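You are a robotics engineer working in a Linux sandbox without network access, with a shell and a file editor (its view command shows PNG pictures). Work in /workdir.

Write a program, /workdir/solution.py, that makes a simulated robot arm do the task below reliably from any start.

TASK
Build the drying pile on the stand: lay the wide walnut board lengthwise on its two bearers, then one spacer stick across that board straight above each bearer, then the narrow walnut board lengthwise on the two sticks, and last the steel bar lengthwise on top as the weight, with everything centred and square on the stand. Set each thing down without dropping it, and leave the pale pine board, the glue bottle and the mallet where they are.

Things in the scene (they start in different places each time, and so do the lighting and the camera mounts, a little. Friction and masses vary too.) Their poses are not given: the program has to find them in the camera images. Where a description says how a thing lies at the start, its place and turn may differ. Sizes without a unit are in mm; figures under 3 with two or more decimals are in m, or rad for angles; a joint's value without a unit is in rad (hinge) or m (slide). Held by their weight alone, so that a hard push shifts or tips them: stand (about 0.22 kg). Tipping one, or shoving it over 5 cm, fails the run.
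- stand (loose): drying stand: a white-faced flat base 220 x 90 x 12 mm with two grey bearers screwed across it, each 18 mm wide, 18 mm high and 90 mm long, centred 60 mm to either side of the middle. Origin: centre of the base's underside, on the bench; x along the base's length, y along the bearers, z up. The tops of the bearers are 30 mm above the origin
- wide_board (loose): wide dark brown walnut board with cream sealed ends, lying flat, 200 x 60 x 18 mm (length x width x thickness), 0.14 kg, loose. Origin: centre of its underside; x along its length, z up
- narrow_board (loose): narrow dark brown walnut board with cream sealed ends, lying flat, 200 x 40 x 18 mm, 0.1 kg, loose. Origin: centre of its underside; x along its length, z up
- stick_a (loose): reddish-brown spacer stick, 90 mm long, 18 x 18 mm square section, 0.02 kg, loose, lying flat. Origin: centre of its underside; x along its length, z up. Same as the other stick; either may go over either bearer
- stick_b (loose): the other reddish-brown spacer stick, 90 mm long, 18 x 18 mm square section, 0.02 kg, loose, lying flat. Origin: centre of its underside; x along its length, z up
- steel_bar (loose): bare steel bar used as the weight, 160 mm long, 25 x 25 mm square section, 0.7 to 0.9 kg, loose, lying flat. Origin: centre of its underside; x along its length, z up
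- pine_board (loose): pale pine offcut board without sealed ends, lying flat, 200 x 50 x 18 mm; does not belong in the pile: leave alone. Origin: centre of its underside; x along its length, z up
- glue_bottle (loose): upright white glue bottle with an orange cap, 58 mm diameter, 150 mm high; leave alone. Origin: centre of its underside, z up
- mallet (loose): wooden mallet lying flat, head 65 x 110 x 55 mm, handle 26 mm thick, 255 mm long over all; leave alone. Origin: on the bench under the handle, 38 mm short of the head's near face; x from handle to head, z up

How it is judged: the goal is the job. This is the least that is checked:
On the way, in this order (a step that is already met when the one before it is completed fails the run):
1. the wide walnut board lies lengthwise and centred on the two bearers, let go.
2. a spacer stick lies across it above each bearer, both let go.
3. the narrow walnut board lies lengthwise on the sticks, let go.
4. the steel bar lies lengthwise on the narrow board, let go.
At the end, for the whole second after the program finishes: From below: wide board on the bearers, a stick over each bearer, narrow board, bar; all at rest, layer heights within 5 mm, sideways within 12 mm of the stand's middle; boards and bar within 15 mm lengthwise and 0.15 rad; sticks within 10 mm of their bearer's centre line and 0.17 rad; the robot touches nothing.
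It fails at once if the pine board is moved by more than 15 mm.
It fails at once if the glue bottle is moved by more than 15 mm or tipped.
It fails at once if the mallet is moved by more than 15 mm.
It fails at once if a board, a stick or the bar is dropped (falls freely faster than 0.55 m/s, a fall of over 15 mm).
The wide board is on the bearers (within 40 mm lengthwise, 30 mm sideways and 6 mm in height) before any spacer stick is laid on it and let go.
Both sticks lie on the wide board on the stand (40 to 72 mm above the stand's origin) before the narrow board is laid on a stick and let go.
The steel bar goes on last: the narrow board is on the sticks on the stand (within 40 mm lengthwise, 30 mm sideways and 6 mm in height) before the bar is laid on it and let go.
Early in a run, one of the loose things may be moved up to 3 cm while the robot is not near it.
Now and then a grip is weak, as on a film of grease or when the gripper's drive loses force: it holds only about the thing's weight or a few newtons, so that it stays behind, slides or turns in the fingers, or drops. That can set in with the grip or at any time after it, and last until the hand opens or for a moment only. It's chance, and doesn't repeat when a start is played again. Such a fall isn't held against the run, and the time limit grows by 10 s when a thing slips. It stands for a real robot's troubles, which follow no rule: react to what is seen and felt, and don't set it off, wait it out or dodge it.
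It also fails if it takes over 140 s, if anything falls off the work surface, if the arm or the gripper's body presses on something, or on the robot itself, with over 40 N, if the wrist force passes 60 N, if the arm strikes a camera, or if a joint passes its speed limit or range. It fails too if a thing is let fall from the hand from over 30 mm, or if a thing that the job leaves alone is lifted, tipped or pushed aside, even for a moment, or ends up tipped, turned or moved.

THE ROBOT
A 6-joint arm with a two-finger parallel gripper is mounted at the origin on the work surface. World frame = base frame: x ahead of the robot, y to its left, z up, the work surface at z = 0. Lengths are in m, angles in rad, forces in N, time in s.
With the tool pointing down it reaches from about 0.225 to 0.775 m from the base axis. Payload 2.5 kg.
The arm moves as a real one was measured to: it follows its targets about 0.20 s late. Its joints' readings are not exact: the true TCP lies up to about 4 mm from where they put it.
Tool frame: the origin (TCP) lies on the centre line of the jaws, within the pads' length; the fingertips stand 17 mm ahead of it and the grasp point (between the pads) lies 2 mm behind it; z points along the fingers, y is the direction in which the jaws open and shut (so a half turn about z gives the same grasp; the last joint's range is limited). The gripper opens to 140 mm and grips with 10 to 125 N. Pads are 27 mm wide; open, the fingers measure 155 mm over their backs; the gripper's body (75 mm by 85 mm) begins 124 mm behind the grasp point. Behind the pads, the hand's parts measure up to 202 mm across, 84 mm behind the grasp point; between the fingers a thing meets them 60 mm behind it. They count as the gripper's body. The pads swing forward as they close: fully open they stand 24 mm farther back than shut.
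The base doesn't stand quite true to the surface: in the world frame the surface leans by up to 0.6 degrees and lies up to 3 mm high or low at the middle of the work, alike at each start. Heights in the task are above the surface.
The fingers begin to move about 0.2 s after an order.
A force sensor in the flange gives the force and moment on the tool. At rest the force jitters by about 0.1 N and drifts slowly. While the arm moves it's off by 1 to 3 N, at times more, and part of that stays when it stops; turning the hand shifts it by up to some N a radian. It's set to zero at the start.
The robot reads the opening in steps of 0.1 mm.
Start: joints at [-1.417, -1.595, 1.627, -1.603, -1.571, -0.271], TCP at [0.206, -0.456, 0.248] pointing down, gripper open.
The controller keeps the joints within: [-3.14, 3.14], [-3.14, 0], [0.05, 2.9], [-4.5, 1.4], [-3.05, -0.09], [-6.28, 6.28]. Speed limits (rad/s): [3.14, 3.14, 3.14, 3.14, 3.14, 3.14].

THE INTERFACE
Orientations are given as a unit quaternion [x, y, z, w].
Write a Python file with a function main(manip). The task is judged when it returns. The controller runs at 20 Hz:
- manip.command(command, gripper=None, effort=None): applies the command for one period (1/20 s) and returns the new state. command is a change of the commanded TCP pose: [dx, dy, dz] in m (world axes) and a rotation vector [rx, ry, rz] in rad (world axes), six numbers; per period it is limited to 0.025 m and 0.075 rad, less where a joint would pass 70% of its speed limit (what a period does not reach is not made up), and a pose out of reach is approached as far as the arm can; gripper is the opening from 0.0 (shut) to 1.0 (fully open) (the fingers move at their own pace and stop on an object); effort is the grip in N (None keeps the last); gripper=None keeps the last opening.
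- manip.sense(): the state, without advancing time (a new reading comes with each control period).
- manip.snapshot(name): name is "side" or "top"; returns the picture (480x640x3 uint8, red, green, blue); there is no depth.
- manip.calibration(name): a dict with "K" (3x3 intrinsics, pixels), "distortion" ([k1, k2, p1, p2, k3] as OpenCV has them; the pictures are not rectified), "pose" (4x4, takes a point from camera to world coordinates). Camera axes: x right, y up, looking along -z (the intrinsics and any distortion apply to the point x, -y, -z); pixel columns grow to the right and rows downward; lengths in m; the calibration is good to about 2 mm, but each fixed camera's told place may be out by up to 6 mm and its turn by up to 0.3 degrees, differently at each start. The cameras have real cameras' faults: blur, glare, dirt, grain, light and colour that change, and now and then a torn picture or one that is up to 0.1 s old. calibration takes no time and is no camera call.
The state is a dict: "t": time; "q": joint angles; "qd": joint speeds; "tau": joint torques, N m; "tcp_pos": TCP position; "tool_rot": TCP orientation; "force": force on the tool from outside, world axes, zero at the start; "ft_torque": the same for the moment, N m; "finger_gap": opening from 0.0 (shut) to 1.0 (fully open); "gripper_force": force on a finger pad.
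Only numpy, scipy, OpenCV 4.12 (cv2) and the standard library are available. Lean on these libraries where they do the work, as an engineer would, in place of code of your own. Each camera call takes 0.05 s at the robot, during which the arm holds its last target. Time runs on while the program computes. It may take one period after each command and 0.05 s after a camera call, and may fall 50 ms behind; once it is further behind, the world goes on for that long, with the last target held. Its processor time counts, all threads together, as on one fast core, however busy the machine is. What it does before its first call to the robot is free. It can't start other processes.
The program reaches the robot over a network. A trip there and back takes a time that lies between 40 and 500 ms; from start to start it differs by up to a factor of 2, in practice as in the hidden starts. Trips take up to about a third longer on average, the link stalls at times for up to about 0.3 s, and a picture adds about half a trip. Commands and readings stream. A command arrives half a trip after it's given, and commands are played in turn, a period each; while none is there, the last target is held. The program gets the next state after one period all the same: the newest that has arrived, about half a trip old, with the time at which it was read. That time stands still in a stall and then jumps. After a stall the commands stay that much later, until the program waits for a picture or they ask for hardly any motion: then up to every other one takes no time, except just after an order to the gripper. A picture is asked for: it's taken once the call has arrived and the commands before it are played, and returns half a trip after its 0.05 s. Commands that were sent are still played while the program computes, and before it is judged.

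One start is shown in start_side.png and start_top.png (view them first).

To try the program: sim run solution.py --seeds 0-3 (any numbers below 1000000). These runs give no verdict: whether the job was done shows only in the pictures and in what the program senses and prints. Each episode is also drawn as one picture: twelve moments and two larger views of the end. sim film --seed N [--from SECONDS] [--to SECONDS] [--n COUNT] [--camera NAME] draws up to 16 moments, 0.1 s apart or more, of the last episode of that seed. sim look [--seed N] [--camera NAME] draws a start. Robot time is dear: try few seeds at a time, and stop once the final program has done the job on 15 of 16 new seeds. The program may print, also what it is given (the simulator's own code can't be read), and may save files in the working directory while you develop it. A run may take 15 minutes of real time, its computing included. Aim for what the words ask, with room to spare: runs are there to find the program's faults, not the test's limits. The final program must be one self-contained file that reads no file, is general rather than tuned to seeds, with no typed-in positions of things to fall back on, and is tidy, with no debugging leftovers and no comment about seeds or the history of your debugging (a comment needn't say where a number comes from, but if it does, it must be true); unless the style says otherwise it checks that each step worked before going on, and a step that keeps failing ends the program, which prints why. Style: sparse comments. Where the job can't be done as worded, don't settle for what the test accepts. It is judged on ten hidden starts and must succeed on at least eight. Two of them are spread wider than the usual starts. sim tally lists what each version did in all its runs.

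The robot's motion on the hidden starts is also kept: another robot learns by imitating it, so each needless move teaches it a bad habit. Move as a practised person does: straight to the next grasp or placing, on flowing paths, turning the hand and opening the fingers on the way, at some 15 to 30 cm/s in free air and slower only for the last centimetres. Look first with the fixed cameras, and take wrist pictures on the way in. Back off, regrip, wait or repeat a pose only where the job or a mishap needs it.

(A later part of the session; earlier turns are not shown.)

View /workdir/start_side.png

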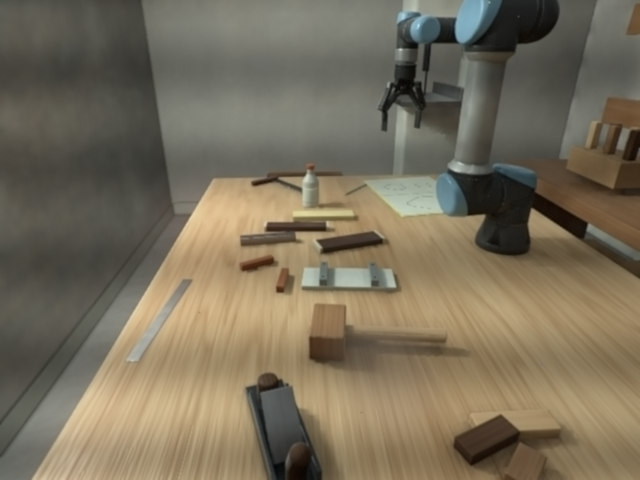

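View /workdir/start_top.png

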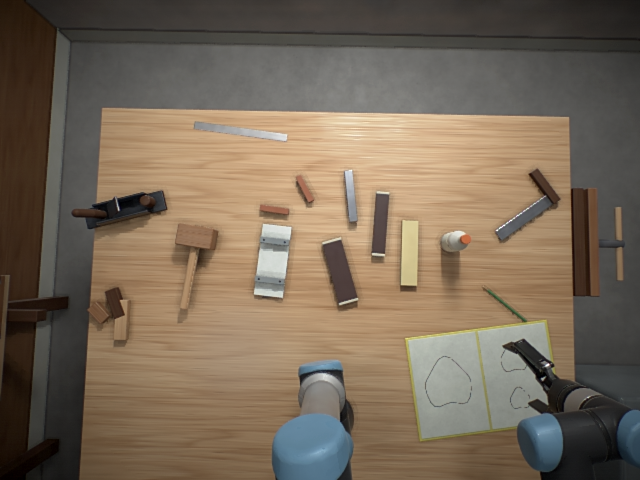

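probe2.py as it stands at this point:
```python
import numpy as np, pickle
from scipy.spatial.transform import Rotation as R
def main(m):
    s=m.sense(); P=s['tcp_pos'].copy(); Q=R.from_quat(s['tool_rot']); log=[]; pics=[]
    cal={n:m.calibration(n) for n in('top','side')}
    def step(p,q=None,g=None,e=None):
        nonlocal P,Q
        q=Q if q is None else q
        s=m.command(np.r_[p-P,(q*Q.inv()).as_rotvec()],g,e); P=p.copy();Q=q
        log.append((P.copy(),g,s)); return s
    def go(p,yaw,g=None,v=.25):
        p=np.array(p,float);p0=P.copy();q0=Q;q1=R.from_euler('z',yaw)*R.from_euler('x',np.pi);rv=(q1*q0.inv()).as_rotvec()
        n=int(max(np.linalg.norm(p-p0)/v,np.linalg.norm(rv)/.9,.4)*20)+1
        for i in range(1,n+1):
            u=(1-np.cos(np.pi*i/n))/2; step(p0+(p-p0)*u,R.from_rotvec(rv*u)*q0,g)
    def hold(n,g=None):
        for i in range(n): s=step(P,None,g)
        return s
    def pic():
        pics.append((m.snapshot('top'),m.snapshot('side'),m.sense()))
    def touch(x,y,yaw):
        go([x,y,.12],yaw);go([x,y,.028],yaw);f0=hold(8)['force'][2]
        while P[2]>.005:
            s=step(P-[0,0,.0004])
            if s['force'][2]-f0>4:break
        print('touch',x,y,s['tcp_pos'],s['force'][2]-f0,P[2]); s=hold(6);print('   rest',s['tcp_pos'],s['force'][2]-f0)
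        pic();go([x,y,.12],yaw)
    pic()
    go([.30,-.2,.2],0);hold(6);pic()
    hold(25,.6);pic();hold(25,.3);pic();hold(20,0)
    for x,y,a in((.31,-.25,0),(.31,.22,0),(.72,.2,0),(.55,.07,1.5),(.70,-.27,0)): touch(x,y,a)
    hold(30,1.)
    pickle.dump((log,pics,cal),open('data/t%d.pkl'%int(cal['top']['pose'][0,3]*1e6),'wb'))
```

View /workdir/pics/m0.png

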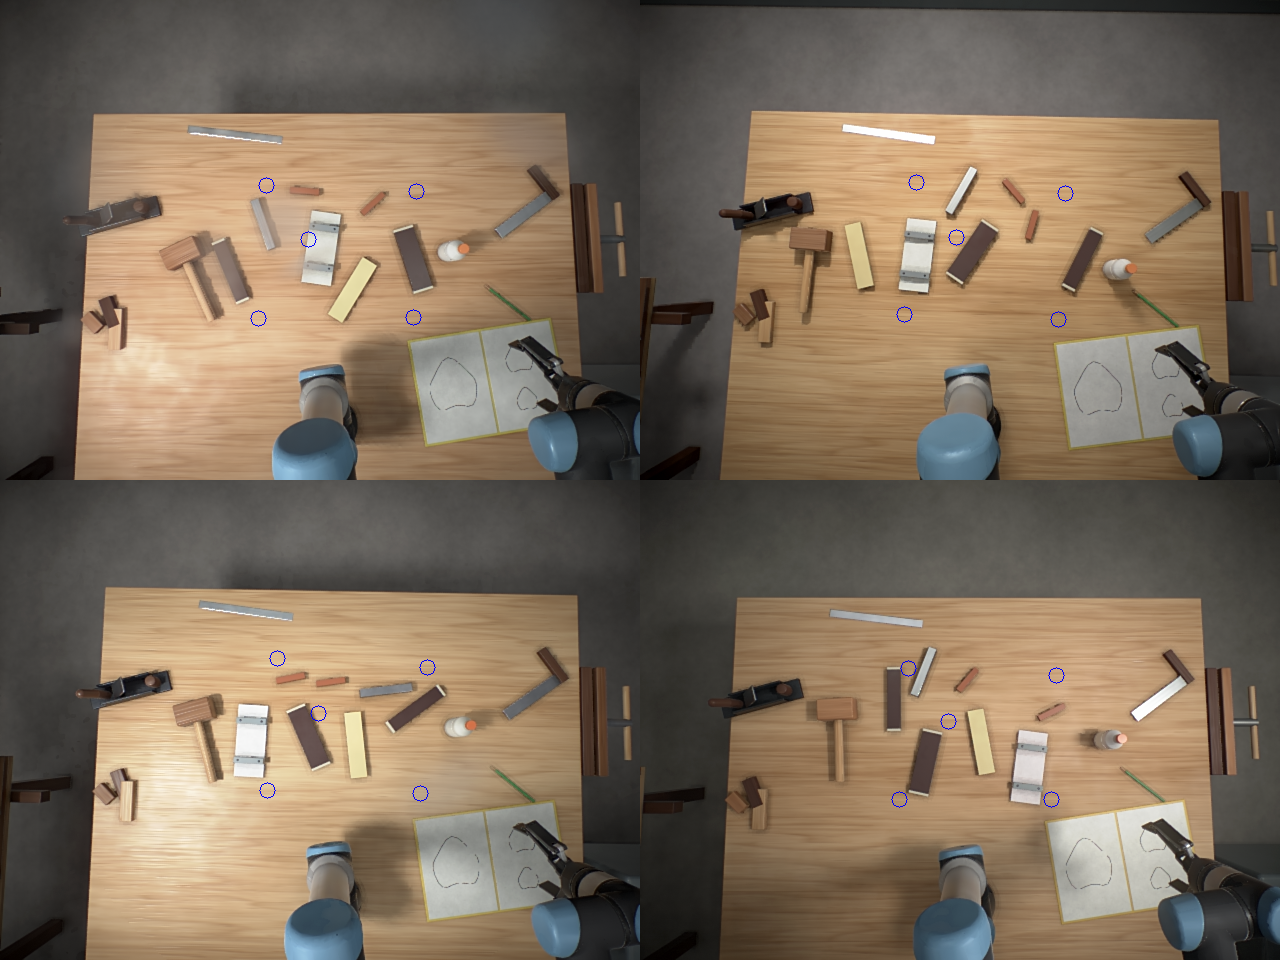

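```bash
cd /workdir; sed -i 's/(.55,.07,1.5),//; s/(.72,.2,0)/(.72,.2,1.5)/; s/(.31,.22,0)/(.30,.19,0)/' probe2.py; sim run probe2.py --seeds 7; sim run probe2.py --seeds 17; ls data pics
```

```text
seed 7: stopped at 9.17 s: the force at the wrist passed 60 N (9.17 s)
  peaks (forces smoothed over 0.04 s; joint_speed as a share of its limit): {'wrist_N': 60.53, 'joint_speed': 0.27}
  printed:
    touch 0.31 -0.25 [ 0.31000571 -0.25001311  0.01802191] 7.658958741555244 0.015999999999999966
seed 7 drawn, picture: /workdir/pics/film_23_7.png
1 run
seed 17: stopped at 9.01 s: the force at the wrist passed 60 N (9.01 s)
  peaks (forces smoothed over 0.04 s; joint_speed as a share of its limit): {'wrist_N': 61.03, 'joint_speed': 0.27}
  printed:
    touch 0.31 -0.25 [ 0.31003615 -0.25014001  0.0179046 ] 24.749020599329125 0.015599999999999966
seed 17 drawn, picture: /workdir/pics/film_24_17.png
1 run
data:
s0.pkl
s1.pkl
s10.pkl
s11.pkl
s12.pkl
s13.pkl
s14.pkl
s15.pkl
s16.pkl
s17.pkl
s18.pkl
s19.pkl
s2.pkl
s3.pkl
s4.pkl
s5.pkl
s6.pkl
s7.pkl
s8.pkl
s9.pkl

pics:
film_23_7.png
film_24_17.png
look_1.png
look_2.png
m0.png
m1.png
m2.png
```

```bash
cd /workdir; python3 - <<'E'
s=open('probe2.py').read()
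s=s.replace("go([x,y,.028],yaw)","go([x,y,.025],yaw)").replace("[0,0,.0004]","[0,0,.00013]").replace("f0>4","f0>1.5")
s=s.replace("s=hold(6);print('   rest',s['tcp_pos'],s['force'][2]-f0)","step(P+[0,0,.004]);hold(5)")
s=s.replace("        pic();go([x,y,.12],yaw)","        pic();pickle.dump((log,pics,cal),open('data/t%d.pkl'%int(cal['top']['pose'][0,3]*1e6),'wb'));go([x,y,.12],yaw)")
open('probe2.py','w').write(s)
E
sim run probe2.py --seeds 7; sim run probe2.py --seeds 17; ls data/t*
```

```text
seed 7: ran (32.95 s)
  peaks (forces smoothed over 0.04 s; joint_speed as a share of its limit): {'wrist_N': 13.45, 'joint_speed': 0.45}
  printed:
    touch 0.31 -0.25 [ 0.31000961 -0.25004204  0.01804761] 6.149896993820157 0.017329999999999898
    touch 0.3 0.19 [0.3000905  0.18999578 0.02741373] 1.6147524013537775 0.024479999999999988
    touch 0.72 0.2 [0.72001933 0.19999496 0.01519172] 2.8465676744064994 0.014469999999999877
    touch 0.7 -0.27 [ 0.69999878 -0.27000638  0.01669703] 1.513716930782632 0.01602999999999988
seed 7 drawn, picture: /workdir/pics/film_25_7.png
1 run
seed 17: ran (36.02 s)
  peaks (forces smoothed over 0.04 s; joint_speed as a share of its limit): {'wrist_N': 25.42, 'joint_speed': 0.45}
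  printed:
    touch 0.31 -0.25 [ 0.31001056 -0.25003497  0.01804641] 6.101806711055031 0.017329999999999898
    touch 0.3 0.19 [0.3000186  0.18999896 0.01681251] 6.3805672327089 0.01589999999999988
    touch 0.72 0.2 [0.72001731 0.20000364 0.0151842 ] 2.3272497778016263 0.014469999999999877
    touch 0.7 -0.27 [ 0.69999712 -0.27000996  0.01668949] 1.7785672578271083 0.01602999999999988
seed 17 drawn, picture: /workdir/pics/film_26_17.png
1 run
data/t418269.pkl
data/t459492.pkl
```

```bash
cd /workdir; python3 - <<'E'
import pickle,numpy as np,cv2
np.set_printoptions(precision=4,suppress=True,linewidth=200)
log,pics,cal=pickle.load(open('data/t459492.pkl','rb'))
for i,(P,g,s) in enumerate(log[:150]):
    print(i,round(s['t'],3),P,g,s['tcp_pos'],round(s['finger_gap']*140,1),round(s['gripper_force'],1),s['force'].round(1))
F=np.array([s['force'] for _,_,s in log]);k=np.where(F[:,2]>5)[0][0]
for P,g,s in log[k-6:k+10]:print(P,s['tcp_pos'],s['force'])
cv2.imwrite('pics/m0.png',np.vstack([np.hstack([pics[i][0],pics[i][1]])[:,:,::-1] for i in (1,4,5)]))
cv2.imwrite('pics/m1.png',np.vstack([np.hstack([pics[i][0],pics[i][1]])[:,:,::-1] for i in (6,7)]))
cv2.imwrite('pics/m2.png',np.hstack([cv2.resize(pics[i][1][20:220,340:500,::-1],None,fx=4,fy=4,interpolation=cv2.INTER_CUBIC) for i in (1,2,3)]))
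E
```

View /workdir/pics/m0.png

View /workdir/pics/m1.png

```text
0 0.25 [ 0.2064 -0.4546  0.248 ] None [ 0.2061 -0.4556  0.2482] 140.1 0.0 [-0.2  0.  -0.1]
1 0.308 [ 0.2074 -0.4519  0.2475] None [ 0.2061 -0.4556  0.2482] 140.1 0.0 [ 0.2 -0.2 -0.1]
2 0.35 [ 0.2091 -0.4473  0.2466] None [ 0.2061 -0.4555  0.2482] 140.1 0.0 [-0.  -0.2 -0. ]
3 0.408 [ 0.2115 -0.4409  0.2454] None [ 0.2063 -0.4549  0.2481] 140.1 0.0 [ 0.2 -0.8 -0.4]
4 0.458 [ 0.2144 -0.4329  0.2439] None [ 0.2068 -0.4534  0.2477] 140.1 0.0 [ 0.1 -1.4  0.5]
5 0.5 [ 0.2179 -0.4234  0.2421] None [ 0.2076 -0.4514  0.2473] 140.1 0.0 [-0.1 -0.8  0.6]
6 0.558 [ 0.2219 -0.4125  0.2401] None [ 0.2093 -0.447   0.2465] 140.1 0.0 [-0.4 -1.4  0.6]
7 0.6 [ 0.2264 -0.4004  0.2378] None [ 0.2109 -0.4426  0.2457] 140.1 0.0 [ 0.1 -1.   0.6]
8 0.658 [ 0.2312 -0.3872  0.2353] None [ 0.2139 -0.4347  0.2443] 140.1 0.0 [-0.7 -1.5  0.4]
9 0.708 [ 0.2364 -0.3731  0.2326] None [ 0.2171 -0.4263  0.2427] 140.1 0.0 [ 0.6 -1.4  0.3]
10 0.758 [ 0.2418 -0.3584  0.2299] None [ 0.2208 -0.4166  0.241 ] 140.1 0.0 [ 0.6 -1.7 -0.1]
11 0.808 [ 0.2474 -0.3432  0.227 ] None [ 0.225  -0.4056  0.239 ] 140.1 0.0 [ 0.5 -1.8  0.3]
12 0.85 [ 0.253  -0.3278  0.2241] None [ 0.2288 -0.3956  0.2372] 140.1 0.0 [-0.1 -0.5 -0.5]
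13 0.908 [ 0.2587 -0.3124  0.2212] None [ 0.2345 -0.3805  0.2344] 140.1 0.0 [-0.5 -1.3 -0.2]
14 0.958 [ 0.2643 -0.2972  0.2183] None [ 0.2398 -0.3667  0.2319] 140.1 0.0 [ 0.4 -0.8  0.1]
15 1.008 [ 0.2697 -0.2825  0.2156] None [ 0.2452 -0.3523  0.2292] 140.1 0.0 [-1.2 -2.   1.2]
16 1.058 [ 0.2749 -0.2684  0.2129] None [ 0.2508 -0.3376  0.2264] 140.1 0.0 [-1.6 -0.7  0.3]
17 1.108 [ 0.2797 -0.2552  0.2104] None [ 0.2563 -0.3227  0.2237] 140.1 0.0 [-1.6 -0.4  2.4]
18 1.158 [ 0.2842 -0.243   0.2081] None [ 0.2618 -0.3079  0.2209] 140.1 0.0 [-1.5 -0.2  0.8]
19 1.208 [ 0.2882 -0.2321  0.2061] None [ 0.2672 -0.2934  0.2181] 140.1 0.0 [-0.6 -1.7 -0.1]
20 1.258 [ 0.2917 -0.2226  0.2043] None [ 0.2723 -0.2795  0.2154] 140.1 0.0 [-1.6 -3.3 -0.6]
21 1.308 [ 0.2946 -0.2146  0.2028] None [ 0.2771 -0.2662  0.2129] 140.1 0.0 [-2.4 -2.9  0.8]
22 1.358 [ 0.2969 -0.2083  0.2016] None [ 0.2816 -0.2538  0.2105] 140.1 0.0 [-2.7 -1.5  1. ]
23 1.408 [ 0.2986 -0.2037  0.2007] None [ 0.2856 -0.2425  0.2083] 140.1 0.0 [-3.1 -1.5 -0.4]
24 1.458 [ 0.2997 -0.2009  0.2002] None [ 0.2891 -0.2324  0.2063] 140.1 0.0 [-2.8 -0.4 -0.1]
25 1.508 [ 0.3 -0.2  0.2] None [ 0.2921 -0.2238  0.2047] 140.1 0.0 [-1.9 -1.3 -0.3]
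26 1.558 [ 0.3 -0.2  0.2] None [ 0.2946 -0.2166  0.2033] 140.1 0.0 [-1.7 -1.   0.4]
27 1.608 [ 0.3 -0.2  0.2] None [ 0.2964 -0.211   0.2022] 140.1 0.0 [-1.4 -1.4  0.4]
28 1.658 [ 0.3 -0.2  0.2] None [ 0.2977 -0.2071  0.2015] 140.1 0.0 [-1.4 -1.6  0. ]
29 1.708 [ 0.3 -0.2  0.2] None [ 0.2986 -0.2045  0.201 ] 140.1 0.0 [-1.6 -1.7  0.2]
30 1.758 [ 0.3 -0.2  0.2] None [ 0.2991 -0.2028  0.2006] 140.1 0.0 [-1.9 -1.6 -0. ]
31 1.8 [ 0.3 -0.2  0.2] None [ 0.2994 -0.2018  0.2004] 140.1 0.0 [-1.7 -1.8 -0. ]
32 2.092 [ 0.3 -0.2  0.2] 0.6 [ 0.3    -0.2001  0.2   ] 140.1 0.0 [-2.2 -2.2  0.1]
33 2.142 [ 0.3 -0.2  0.2] 0.6 [ 0.3    -0.2001  0.2   ] 140.1 0.0 [-2.2 -2.2  0.2]
34 2.192 [ 0.3 -0.2  0.2] 0.6 [ 0.3 -0.2  0.2] 140.1 0.0 [-2.2 -2.3  0.1]
35 2.233 [ 0.3 -0.2  0.2] 0.6 [ 0.3 -0.2  0.2] 140.1 0.0 [-2.2 -2.2  0.1]
36 2.292 [ 0.3 -0.2  0.2] 0.6 [ 0.3 -0.2  0.2] 139.2 0.0 [-2.2 -2.3  0.1]
37 2.342 [ 0.3 -0.2  0.2] 0.6 [ 0.3 -0.2  0.2] 128.0 0.0 [-2.2 -2.1 -0.3]
38 2.383 [ 0.3 -0.2  0.2] 0.6 [ 0.3 -0.2  0.2] 117.7 0.0 [-2.2 -2.3 -0.2]
39 2.442 [ 0.3 -0.2  0.2] 0.6 [ 0.3 -0.2  0.2] 103.1 0.0 [-2.3 -2.2 -0.2]
40 2.492 [ 0.3 -0.2  0.2] 0.6 [ 0.3 -0.2  0.2] 90.6 0.0 [-2.2 -2.3 -0.3]
41 2.542 [ 0.3 -0.2  0.2] 0.6 [ 0.3 -0.2  0.2] 84.2 0.0 [-2.2 -2.3  0.1]
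42 2.592 [ 0.3 -0.2  0.2] 0.6 [ 0.3 -0.2  0.2] 84.0 0.0 [-2.2 -2.1  0.1]
43 2.642 [ 0.3 -0.2  0.2] 0.6 [ 0.3 -0.2  0.2] 84.0 0.0 [-2.3 -2.1  0. ]
44 2.692 [ 0.3 -0.2  0.2] 0.6 [ 0.3 -0.2  0.2] 84.0 0.0 [-2.3 -2.1  0.2]
45 2.733 [ 0.3 -0.2  0.2] 0.6 [ 0.3 -0.2  0.2] 84.0 0.0 [-2.2 -2.1  0.1]
46 2.792 [ 0.3 -0.2  0.2] 0.6 [ 0.3 -0.2  0.2] 84.0 0.0 [-2.2 -2.2  0.3]
47 2.842 [ 0.3 -0.2  0.2] 0.6 [ 0.3 -0.2  0.2] 84.0 0.0 [-2.1 -2.1  0.1]
48 2.883 [ 0.3 -0.2  0.2] 0.6 [ 0.3 -0.2  0.2] 84.0 0.0 [-2.1 -2.   0.3]
49 2.942 [ 0.3 -0.2  0.2] 0.6 [ 0.3 -0.2  0.2] 84.0 0.0 [-2.  -2.   0.1]
50 2.983 [ 0.3 -0.2  0.2] 0.6 [ 0.3 -0.2  0.2] 84.0 0.0 [-2.3 -2.2  0.3]
51 3.042 [ 0.3 -0.2  0.2] 0.6 [ 0.3 -0.2  0.2] 84.0 0.0 [-2.2 -2.1  0.1]
52 3.092 [ 0.3 -0.2  0.2] 0.6 [ 0.3 -0.2  0.2] 84.0 0.0 [-2.4 -2.2  0. ]
53 3.142 [ 0.3 -0.2  0.2] 0.6 [ 0.3 -0.2  0.2] 84.0 0.0 [-2.2 -2.2  0.2]
54 3.183 [ 0.3 -0.2  0.2] 0.6 [ 0.3 -0.2  0.2] 84.0 0.0 [-2.3 -2.1  0.1]
55 3.233 [ 0.3 -0.2  0.2] 0.6 [ 0.3 -0.2  0.2] 84.0 0.0 [-2.3 -2.1  0.1]
56 3.292 [ 0.3 -0.2  0.2] 0.6 [ 0.3 -0.2  0.2] 84.0 0.0 [-2.2 -2.1  0.2]
57 3.575 [ 0.3 -0.2  0.2] 0.3 [ 0.3 -0.2  0.2] 84.0 0.0 [-2.1 -2.2  0.2]
58 3.625 [ 0.3 -0.2  0.2] 0.3 [ 0.3 -0.2  0.2] 84.0 0.0 [-2.2 -2.1  0.3]
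59 3.675 [ 0.3 -0.2  0.2] 0.3 [ 0.3 -0.2  0.2] 84.0 0.0 [-2.1 -2.1  0.2]
60 3.725 [ 0.3 -0.2  0.2] 0.3 [ 0.3 -0.2  0.2] 84.0 0.0 [-2.2 -2.2  0.1]
61 3.775 [ 0.3 -0.2  0.2] 0.3 [ 0.3 -0.2  0.2] 83.1 0.0 [-2.1 -2.   0.1]
62 3.825 [ 0.3 -0.2  0.2] 0.3 [ 0.3 -0.2  0.2] 72.0 0.0 [-2.2 -2.2 -0.1]
63 3.867 [ 0.3 -0.2  0.2] 0.3 [ 0.3 -0.2  0.2] 61.7 0.0 [-2.  -2.1 -0.1]
64 3.917 [ 0.3 -0.2  0.2] 0.3 [ 0.3 -0.2  0.2] 49.2 0.0 [-2.1 -2.3 -0.1]
65 3.975 [ 0.3 -0.2  0.2] 0.3 [ 0.3 -0.2  0.2] 42.2 0.0 [-2.2 -2.2  0.1]
66 4.017 [ 0.3 -0.2  0.2] 0.3 [ 0.3 -0.2  0.2] 42.0 0.0 [-2.  -2.3  0.2]
67 4.075 [ 0.3 -0.2  0.2] 0.3 [ 0.3 -0.2  0.2] 42.0 0.0 [-2.2 -2.   0.1]
68 4.125 [ 0.3 -0.2  0.2] 0.3 [ 0.3 -0.2  0.2] 42.0 0.0 [-2.2 -2.2  0.2]
69 4.167 [ 0.3 -0.2  0.2] 0.3 [ 0.3 -0.2  0.2] 42.0 0.0 [-2.3 -2.2  0.1]
70 4.225 [ 0.3 -0.2  0.2] 0.3 [ 0.3 -0.2  0.2] 42.0 0.0 [-2.4 -2.1  0.3]
71 4.267 [ 0.3 -0.2  0.2] 0.3 [ 0.3 -0.2  0.2] 42.0 0.0 [-2.1 -2.1  0.1]
72 4.325 [ 0.3 -0.2  0.2] 0.3 [ 0.3 -0.2  0.2] 42.0 0.0 [-2.1 -2.1  0.1]
73 4.375 [ 0.3 -0.2  0.2] 0.3 [ 0.3 -0.2  0.2] 42.0 0.0 [-2.1 -2.2  0.3]
74 4.425 [ 0.3 -0.2  0.2] 0.3 [ 0.3 -0.2  0.2] 42.0 0.0 [-2.2 -2.3  0.2]
75 4.475 [ 0.3 -0.2  0.2] 0.3 [ 0.3 -0.2  0.2] 42.0 0.0 [-2.1 -2.   0.3]
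76 4.525 [ 0.3 -0.2  0.2] 0.3 [ 0.3 -0.2  0.2] 42.0 0.0 [-2.2 -2.2  0.1]
77 4.567 [ 0.3 -0.2  0.2] 0.3 [ 0.3 -0.2  0.2] 42.0 0.0 [-2.2 -2.2  0.1]
78 4.625 [ 0.3 -0.2  0.2] 0.3 [ 0.3 -0.2  0.2] 42.0 0.0 [-2.2 -2.   0.3]
79 4.675 [ 0.3 -0.2  0.2] 0.3 [ 0.3 -0.2  0.2] 42.0 0.0 [-2.3 -2.3  0.2]
80 4.725 [ 0.3 -0.2  0.2] 0.3 [ 0.3 -0.2  0.2] 42.0 0.0 [-2.1 -2.4  0.2]
81 4.767 [ 0.3 -0.2  0.2] 0.3 [ 0.3 -0.2  0.2] 42.0 0.0 [-2.1 -2.2  0.3]
82 5.05 [ 0.3 -0.2  0.2] 0 [ 0.3 -0.2  0.2] 42.0 0.0 [-2.3 -2.2  0.1]
83 5.108 [ 0.3 -0.2  0.2] 0 [ 0.3 -0.2  0.2] 42.0 0.0 [-2.2 -2.1  0.1]
84 5.158 [ 0.3 -0.2  0.2] 0 [ 0.3 -0.2  0.2] 42.0 0.0 [-2.1 -2.2  0.1]
85 5.208 [ 0.3 -0.2  0.2] 0 [ 0.3 -0.2  0.2] 42.0 0.0 [-2.2 -2.1  0.2]
86 5.258 [ 0.3 -0.2  0.2] 0 [ 0.3 -0.2  0.2] 41.1 0.0 [-2.3 -2.1  0.1]
87 5.308 [ 0.3 -0.2  0.2] 0 [ 0.3 -0.2  0.2] 30.1 0.0 [-2.2 -2.2  0. ]
88 5.358 [ 0.3 -0.2  0.2] 0 [ 0.3 -0.2  0.2] 17.6 0.0 [-2.2 -2.2  0. ]
89 5.408 [ 0.3 -0.2  0.2] 0 [ 0.3 -0.2  0.2] 5.1 0.0 [-2.1 -2.2  0.3]
90 5.45 [ 0.3 -0.2  0.2] 0 [ 0.3 -0.2  0.2] 0.3 0.0 [-2.1 -2.2 -0. ]
91 5.508 [ 0.3 -0.2  0.2] 0 [ 0.3 -0.2  0.2] 0.0 0.0 [-2.1 -2.2  0.2]
92 5.558 [ 0.3 -0.2  0.2] 0 [ 0.3 -0.2  0.2] 0.0 0.0 [-2.2 -2.3  0.2]
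93 5.608 [ 0.3 -0.2  0.2] 0 [ 0.3 -0.2  0.2] 0.0 0.0 [-2.2 -2.   0.1]
94 5.65 [ 0.3 -0.2  0.2] 0 [ 0.3 -0.2  0.2] 0.0 0.0 [-2.2 -2.1  0.2]
95 5.708 [ 0.3 -0.2  0.2] 0 [ 0.3 -0.2  0.2] 0.0 0.0 [-2.2 -2.2  0.1]
96 5.758 [ 0.3 -0.2  0.2] 0 [ 0.3 -0.2  0.2] 0.0 0.0 [-2.1 -2.2  0.2]
97 5.808 [ 0.3 -0.2  0.2] 0 [ 0.3 -0.2  0.2] 0.0 0.0 [-2.3 -2.3  0.3]
98 5.85 [ 0.3 -0.2  0.2] 0 [ 0.3 -0.2  0.2] 0.0 0.0 [-2.2 -2.1  0.2]
99 5.9 [ 0.3 -0.2  0.2] 0 [ 0.3 -0.2  0.2] 0.0 0.0 [-2.4 -2.4  0.1]
100 5.925 [ 0.3 -0.2  0.2] 0 [ 0.3 -0.2  0.2] 0.0 0.0 [-2.3 -2.3 -0. ]
101 5.925 [ 0.3 -0.2  0.2] 0 [ 0.3 -0.2  0.2] 0.0 0.0 [-2.3 -2.3 -0. ]
102 5.925 [ 0.3003 -0.2015  0.1976] None [ 0.3 -0.2  0.2] 0.0 0.0 [-2.3 -2.3 -0. ]
103 6.108 [ 0.3012 -0.2058  0.1906] None [ 0.3 -0.2  0.2] 0.0 0.0 [-2.2 -2.2  0.1]
104 6.158 [ 0.3025 -0.2125  0.18  ] None [ 0.3 -0.2  0.2] 0.0 0.0 [-2.2 -2.3  0.2]
105 6.208 [ 0.3041 -0.2207  0.1669] None [ 0.3    -0.2002  0.1999] 0.0 0.0 [-2.1 -2.2  0.7]
106 6.258 [ 0.3059 -0.2293  0.1531] None [ 0.3002 -0.2008  0.199 ] 0.0 0.0 [-2.  -1.6  1.3]
107 6.308 [ 0.3075 -0.2375  0.14  ] None [ 0.3007 -0.2026  0.1963] 0.0 0.0 [-2.1 -1.2  1.6]
108 6.358 [ 0.3088 -0.2442  0.1294] None [ 0.3015 -0.2059  0.1914] 0.0 0.0 [-1.4 -0.8  1.9]
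109 6.408 [ 0.3097 -0.2485  0.1224] None [ 0.3026 -0.2108  0.1839] 0.0 0.0 [-2.  -1.7  1.7]
110 6.458 [ 0.31 -0.25  0.12] None [ 0.3039 -0.2169  0.1744] 0.0 0.0 [-1.4 -1.7  1.2]
111 6.508 [ 0.31   -0.25    0.1171] None [ 0.3054 -0.2238  0.1636] 0.0 0.0 [-2.4 -2.3  0.5]
112 6.558 [ 0.31   -0.25    0.1089] None [ 0.3067 -0.2305  0.1527] 0.0 0.0 [-1.7 -1.3 -0.4]
113 6.6 [ 0.31   -0.25    0.0963] None [ 0.3076 -0.2355  0.1443] 0.0 0.0 [-1.2 -2.2 -1.3]
114 6.658 [ 0.31   -0.25    0.0807] None [ 0.3085 -0.241   0.1348] 0.0 0.0 [-1.8 -2.8 -0.1]
115 6.7 [ 0.31   -0.25    0.0643] None [ 0.309  -0.2439  0.1293] 0.0 0.0 [-2.5 -2.8 -0.2]
116 6.758 [ 0.31   -0.25    0.0488] None [ 0.3096 -0.2467  0.1216] 0.0 0.0 [-2.1 -3.1  0.7]
117 6.8 [ 0.31   -0.25    0.0361] None [ 0.3099 -0.2481  0.1148] 0.0 0.0 [-2.4 -2.2  1.8]
118 6.858 [ 0.31   -0.25    0.0279] None [ 0.3103 -0.2495  0.1029] 0.0 0.0 [-2.7 -1.4  1.4]
119 6.908 [ 0.31  -0.25   0.025] None [ 0.3106 -0.2503  0.0905] 0.0 0.0 [-1.4 -2.1  0.7]
120 6.958 [ 0.31  -0.25   0.025] None [ 0.3107 -0.2507  0.077 ] 0.0 0.0 [-0.3 -1.7 -0.2]
121 7.008 [ 0.31  -0.25   0.025] None [ 0.3107 -0.2509  0.0636] 0.0 0.0 [-1.7 -2.1 -0.7]
122 7.058 [ 0.31  -0.25   0.025] None [ 0.3105 -0.2507  0.0518] 0.0 0.0 [-2.3 -1.5 -0.5]
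123 7.108 [ 0.31  -0.25   0.025] None [ 0.3103 -0.2505  0.0425] 0.0 0.0 [-2.4 -1.3 -1.4]
124 7.158 [ 0.31  -0.25   0.025] None [ 0.3101 -0.2502  0.0361] 0.0 0.0 [-2.1 -1.8 -1. ]
125 7.208 [ 0.31  -0.25   0.025] None [ 0.31   -0.2501  0.0319] 0.0 0.0 [-2.7 -2.   0.1]
126 7.258 [ 0.31  -0.25   0.025] None [ 0.31   -0.25    0.0292] 0.0 0.0 [-2.3 -1.8  0.2]
127 7.308 [ 0.31  -0.25   0.025] None [ 0.31   -0.2501  0.0276] 0.0 0.0 [-1.5 -1.3  0.3]
128 7.358 [ 0.31   -0.25    0.0249] None [ 0.31   -0.25    0.0266] 0.0 0.0 [-1.8 -1.6  0.1]
129 7.4 [ 0.31   -0.25    0.0247] None [ 0.31   -0.25    0.0261] 0.0 0.0 [-2.  -1.5  0.4]
130 7.458 [ 0.31   -0.25    0.0246] None [ 0.31   -0.25    0.0256] 0.0 0.0 [-1.8 -1.9  0.4]
131 7.508 [ 0.31   -0.25    0.0245] None [ 0.31   -0.25    0.0253] 0.0 0.0 [-1.7 -1.7  0.5]
132 7.558 [ 0.31   -0.25    0.0243] None [ 0.31   -0.25    0.0251] 0.0 0.0 [-1.7 -1.7  0.3]
133 7.6 [ 0.31   -0.25    0.0242] None [ 0.31  -0.25   0.025] 0.0 0.0 [-1.9 -1.9  0.6]
134 7.658 [ 0.31   -0.25    0.0241] None [ 0.31   -0.25    0.0248] 0.0 0.0 [-1.7 -2.   0.8]
135 7.708 [ 0.31  -0.25   0.024] None [ 0.31   -0.25    0.0246] 0.0 0.0 [-2.1 -2.   0.6]
136 7.758 [ 0.31   -0.25    0.0238] None [ 0.31   -0.25    0.0245] 0.0 0.0 [-1.9 -2.2  0.7]
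137 7.808 [ 0.31   -0.25    0.0237] None [ 0.31   -0.25    0.0244] 0.0 0.0 [-2.  -1.9  0.7]
138 7.858 [ 0.31   -0.25    0.0236] None [ 0.31   -0.25    0.0242] 0.0 0.0 [-2.  -1.9  0.6]
139 7.908 [ 0.31   -0.25    0.0234] None [ 0.31   -0.25    0.0241] 0.0 0.0 [-2.  -1.8  0.8]
140 7.958 [ 0.31   -0.25    0.0233] None [ 0.31  -0.25   0.024] 0.0 0.0 [-2.2 -1.8  0.8]
141 8.008 [ 0.31   -0.25    0.0232] None [ 0.31   -0.25    0.0238] 0.0 0.0 [-2.1 -2.1  0.8]
142 8.058 [ 0.31  -0.25   0.023] None [ 0.31   -0.25    0.0237] 0.0 0.0 [-2. -2.  1.]
143 8.108 [ 0.31   -0.25    0.0229] None [ 0.31   -0.25    0.0236] 0.0 0.0 [-1.9 -1.8  0.8]
144 8.15 [ 0.31   -0.25    0.0228] None [ 0.31   -0.25    0.0235] 0.0 0.0 [-1.9 -2.   1.2]
145 8.208 [ 0.31   -0.25    0.0227] None [ 0.31   -0.25    0.0233] 0.0 0.0 [-1.9 -2.   0.9]
146 8.258 [ 0.31   -0.25    0.0225] None [ 0.31   -0.25    0.0232] 0.0 0.0 [-1.9 -1.9  0.8]
147 8.3 [ 0.31   -0.25    0.0224] None [ 0.31   -0.25    0.0231] 0.0 0.0 [-1.8 -2.   1. ]
148 8.358 [ 0.31   -0.25    0.0223] None [ 0.31   -0.25    0.0229] 0.0 0.0 [-2.1 -2.   0.7]
149 8.408 [ 0.31   -0.25    0.0221] None [ 0.31   -0.25    0.0228] 0.0 0.0 [-1.8 -2.   0.7]
[ 0.31   -0.25    0.0181] [ 0.31   -0.25    0.0188] [-2.2716 -1.9899  0.5518]
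[ 0.31  -0.25   0.018] [ 0.31   -0.25    0.0186] [-2.3273 -1.7957  0.8986]
[ 0.31   -0.25    0.0178] [ 0.31   -0.25    0.0185] [-2.1679 -1.9806  0.6452]
[ 0.31   -0.25    0.0177] [ 0.31   -0.25    0.0184] [-2.077  -1.7349  0.5137]
[ 0.31   -0.25    0.0176] [ 0.31   -0.25    0.0182] [-2.0745 -1.7708  0.5413]
[ 0.31   -0.25    0.0175] [ 0.31   -0.25    0.0181] [-2.4127 -1.754   1.1128]
[ 0.31   -0.25    0.0173] [ 0.31  -0.25   0.018] [-3.2304  0.0306  6.427 ]
[ 0.31   -0.25    0.0213] [ 0.31   -0.2501  0.018 ] [-4.2781  1.6809 10.6944]
[ 0.31   -0.25    0.0213] [ 0.31   -0.2501  0.018 ] [-5.5675  2.7911 14.868 ]
[ 0.31   -0.25    0.0213] [ 0.31   -0.25    0.0181] [-3.1018 -0.5337  2.7218]
[ 0.31   -0.25    0.0213] [ 0.31   -0.25    0.0187] [-2.1695 -2.0226 -0.1137]
[ 0.31   -0.25    0.0213] [ 0.31   -0.25    0.0195] [-1.9872 -2.1233  0.2753]
[ 0.31   -0.25    0.0213] [ 0.31 -0.25  0.02] [-1.7315 -2.3357  0.334 ]
[ 0.31   -0.25    0.0243] [ 0.31   -0.25    0.0213] [-1.8994 -2.1938  0.0338]
[ 0.31   -0.25    0.0329] [ 0.31   -0.25    0.0213] [-1.8645 -2.0248 -0.138 ]
[ 0.31  -0.25   0.046] [ 0.31   -0.2499  0.0215] [-2.1583 -1.9375 -0.5269]
```

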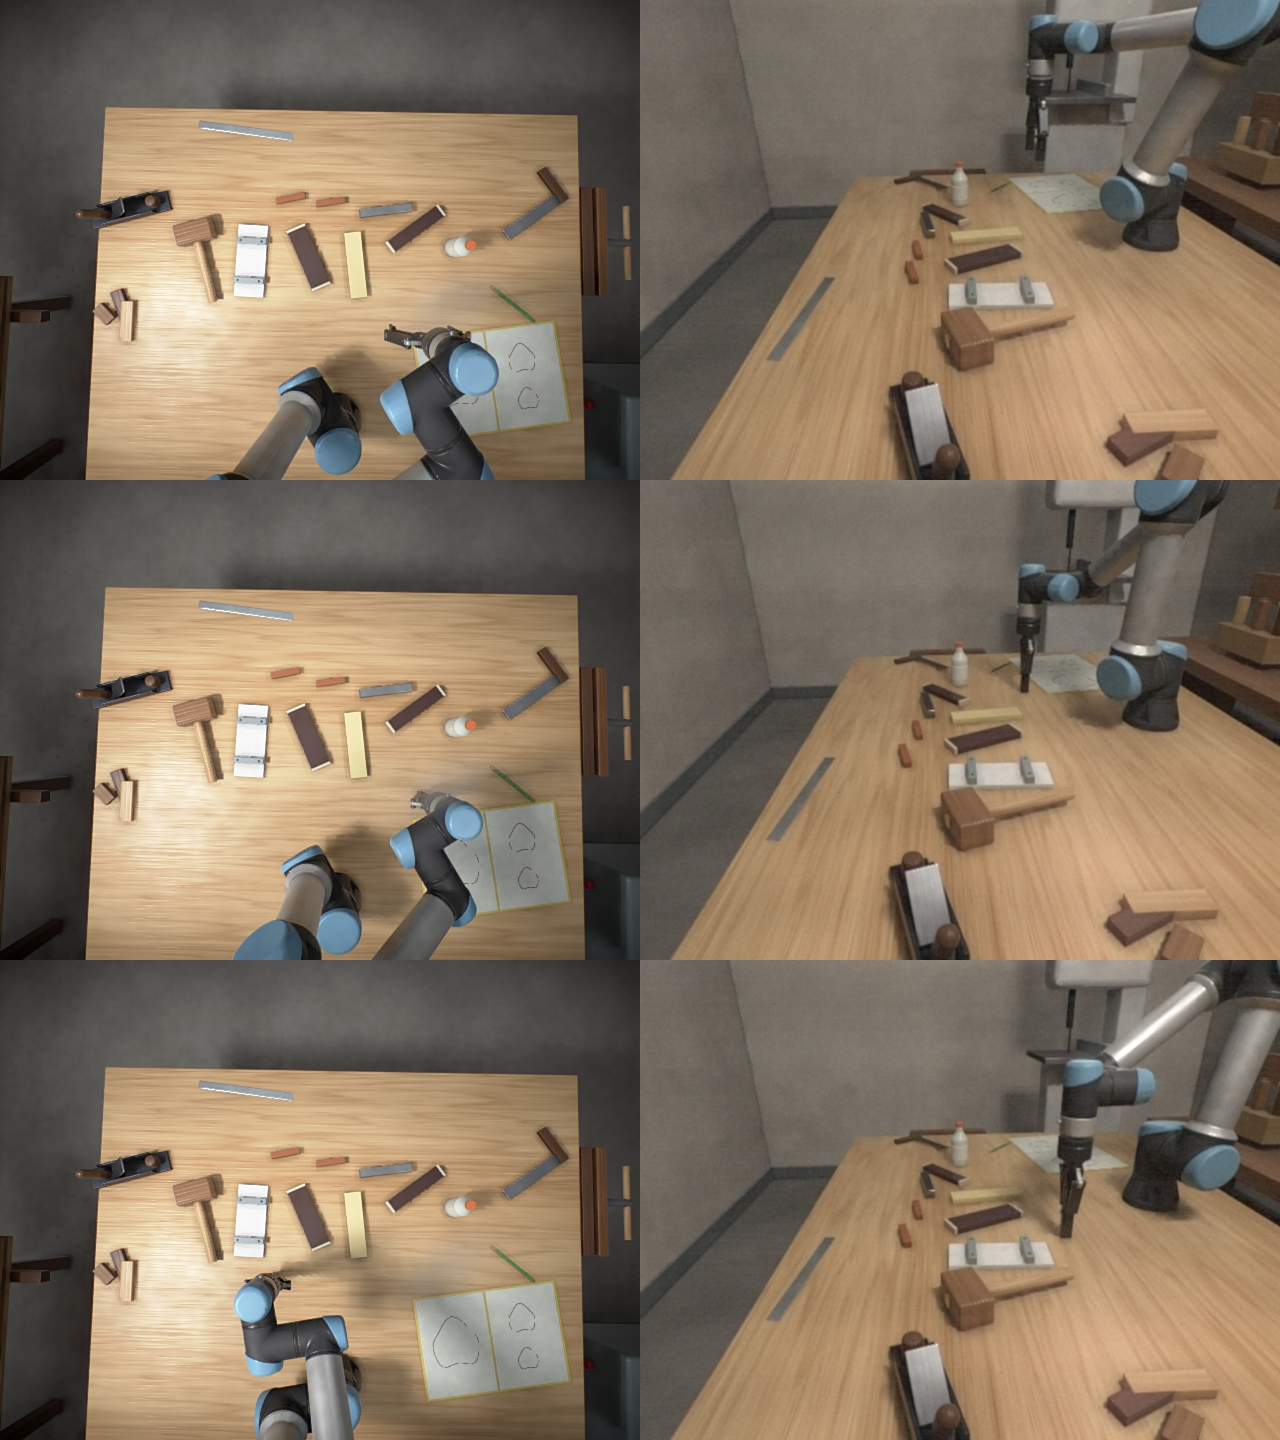

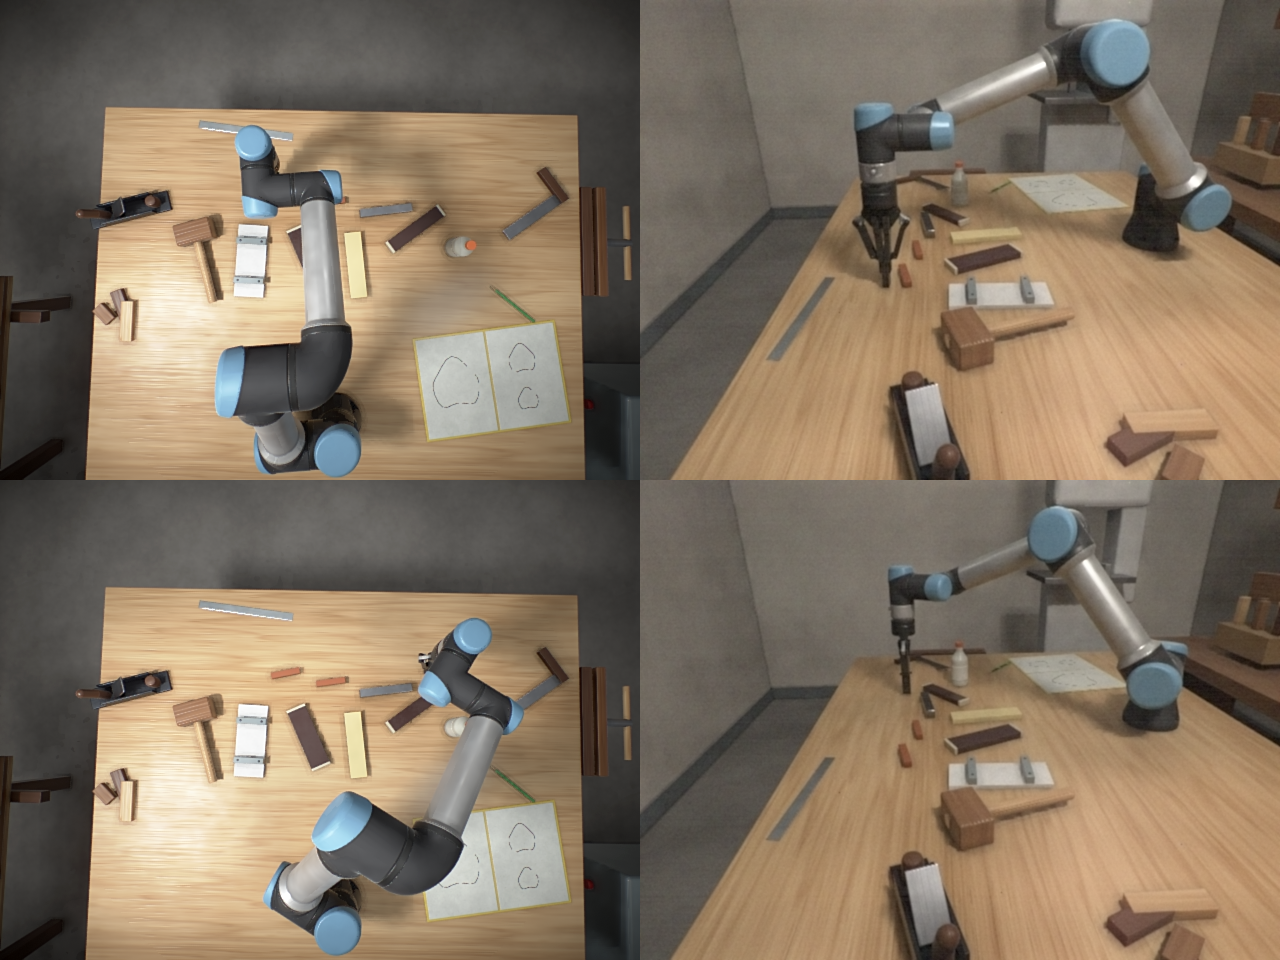

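```bash
cd /workdir; cat > cap.py <<'E'
import pickle,numpy as np,cv2
from scipy.spatial.transform import Rotation as R
np.set_printoptions(precision=4,suppress=True,linewidth=200)
def fk(q):
    d=[.1625,0,0,.1333,.0997,.0996];a=[0,-.425,-.3922,0,0,0];al=[np.pi/2,0,0,np.pi/2,-np.pi/2,0]
    T=np.diag([-1.,-1,1,1]);o=[]
    for i in range(6):
        c,s,ca,sa=np.cos(q[i]),np.sin(q[i]),np.cos(al[i]),np.sin(al[i])
        T=T@np.array([[c,-s*ca,s*sa,a[i]*c],[s,c*ca,-c*sa,a[i]*s],[0,sa,ca,d[i]],[0,0,0,1]]);o.append(T)
    return o
rows=[]
for f in('t418269','t459492'):
    log,pics,cal=pickle.load(open(f'data/{f}.pkl','rb'))
    row=[];row2=[]
    for t,sd,s in pics:
        T=fk(s['q'])[-1];print(s['t'],s['q'],T[:3,3]-s['tcp_pos'],(R.from_matrix(T[:3,:3]).inv()*R.from_quat(s['tool_rot'])).as_rotvec())
        for im,c,r in((t,cal['top'],row),(sd,cal['side'],row2)):
            p=np.linalg.inv(c['pose'])@np.r_[s['tcp_pos']+[0,0,.37],1];u=c['K']@[p[0],-p[1],-p[2]];u=u[:2]/u[2]
            r.append(cv2.resize(cv2.getRectSubPix(im,(70,70),tuple(map(float,u)))[:,:,::-1],None,fx=3,fy=3,interpolation=cv2.INTER_CUBIC));cv2.circle(r[-1],(105,105),2,(0,0,255))
    rows+=[np.hstack(row),np.hstack(row2),np.hstack([cv2.resize(p[0][160:330,170:480,::-1],(210,115)) for p in pics])]
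cv2.imwrite('pics/m0.png',np.vstack(rows))
E
python3 cap.py
```

View /workdir/pics/m0.png

```text
0.225 [-1.4173 -1.5945  1.6272 -1.6035 -1.5708 -0.2713] [-0.0007 -0.      0.2268] [ 0.      0.     -1.5708]
2.125 [-0.9695 -1.9465  2.0267 -1.6511 -1.5708 -0.9681] [-0.0006 -0.0003  0.2267] [ 0.      0.     -1.5708]
3.6333 [-0.9688 -1.9467  2.027  -1.6512 -1.5708 -0.9688] [-0.0006 -0.0003  0.2267] [ 0.      0.     -1.5708]
5.15 [-0.9688 -1.9467  2.027  -1.6512 -1.5708 -0.9688] [-0.0006 -0.0003  0.2267] [-0.      0.     -1.5708]
10.9583 [-1.0218 -1.656   2.3097 -2.2245 -1.5708 -1.0218] [-0.0007 -0.0002  0.2266] [-0.      0.     -1.5708]
14.8083 [ 0.1776 -1.7939  2.3968 -2.1738 -1.5708  0.1776] [-0.     -0.0007  0.2267] [ 0.      0.     -1.5708]
22.425 [ 0.0906 -0.8793  1.2586 -1.9501 -1.5708 -1.4093] [-0.0001 -0.0007  0.2267] [-0.      0.     -1.5708]
29.6417 [-0.5477 -0.8737  1.2446 -1.9416 -1.5708 -0.5477] [-0.0005 -0.0005  0.2267] [ 0.      0.     -1.5708]
0.2083 [-1.4173 -1.5945  1.6272 -1.6035 -1.5708 -0.2713] [-0.0007 -0.      0.2268] [ 0.      0.     -1.5708]
2.0333 [-0.9692 -1.9465  2.0268 -1.6511 -1.5708 -0.9684] [-0.0006 -0.0003  0.2267] [ 0.      0.     -1.5708]
3.525 [-0.9688 -1.9467  2.027  -1.6512 -1.5708 -0.9688] [-0.0006 -0.0003  0.2267] [-0.      0.     -1.5708]
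5.0083 [-0.9688 -1.9467  2.027  -1.6512 -1.5708 -0.9688] [-0.0006 -0.0003  0.2267] [-0.      0.     -1.5708]
10.8083 [-1.0218 -1.656   2.3097 -2.2246 -1.5708 -1.0218] [-0.0007 -0.0002  0.2266] [-0.      0.     -1.5708]
17.9417 [ 0.1776 -1.7762  2.4114 -2.2061 -1.5708  0.1776] [-0.     -0.0007  0.2266] [ 0.      0.     -1.5708]
25.525 [ 0.0907 -0.8793  1.2587 -1.9502 -1.5708 -1.4094] [-0.0001 -0.0007  0.2267] [-0.     -0.     -1.5708]
32.7167 [-0.5477 -0.8737  1.2446 -1.9417 -1.5708 -0.5477] [-0.0005 -0.0005  0.2267] [-0.      0.     -1.5708]
```

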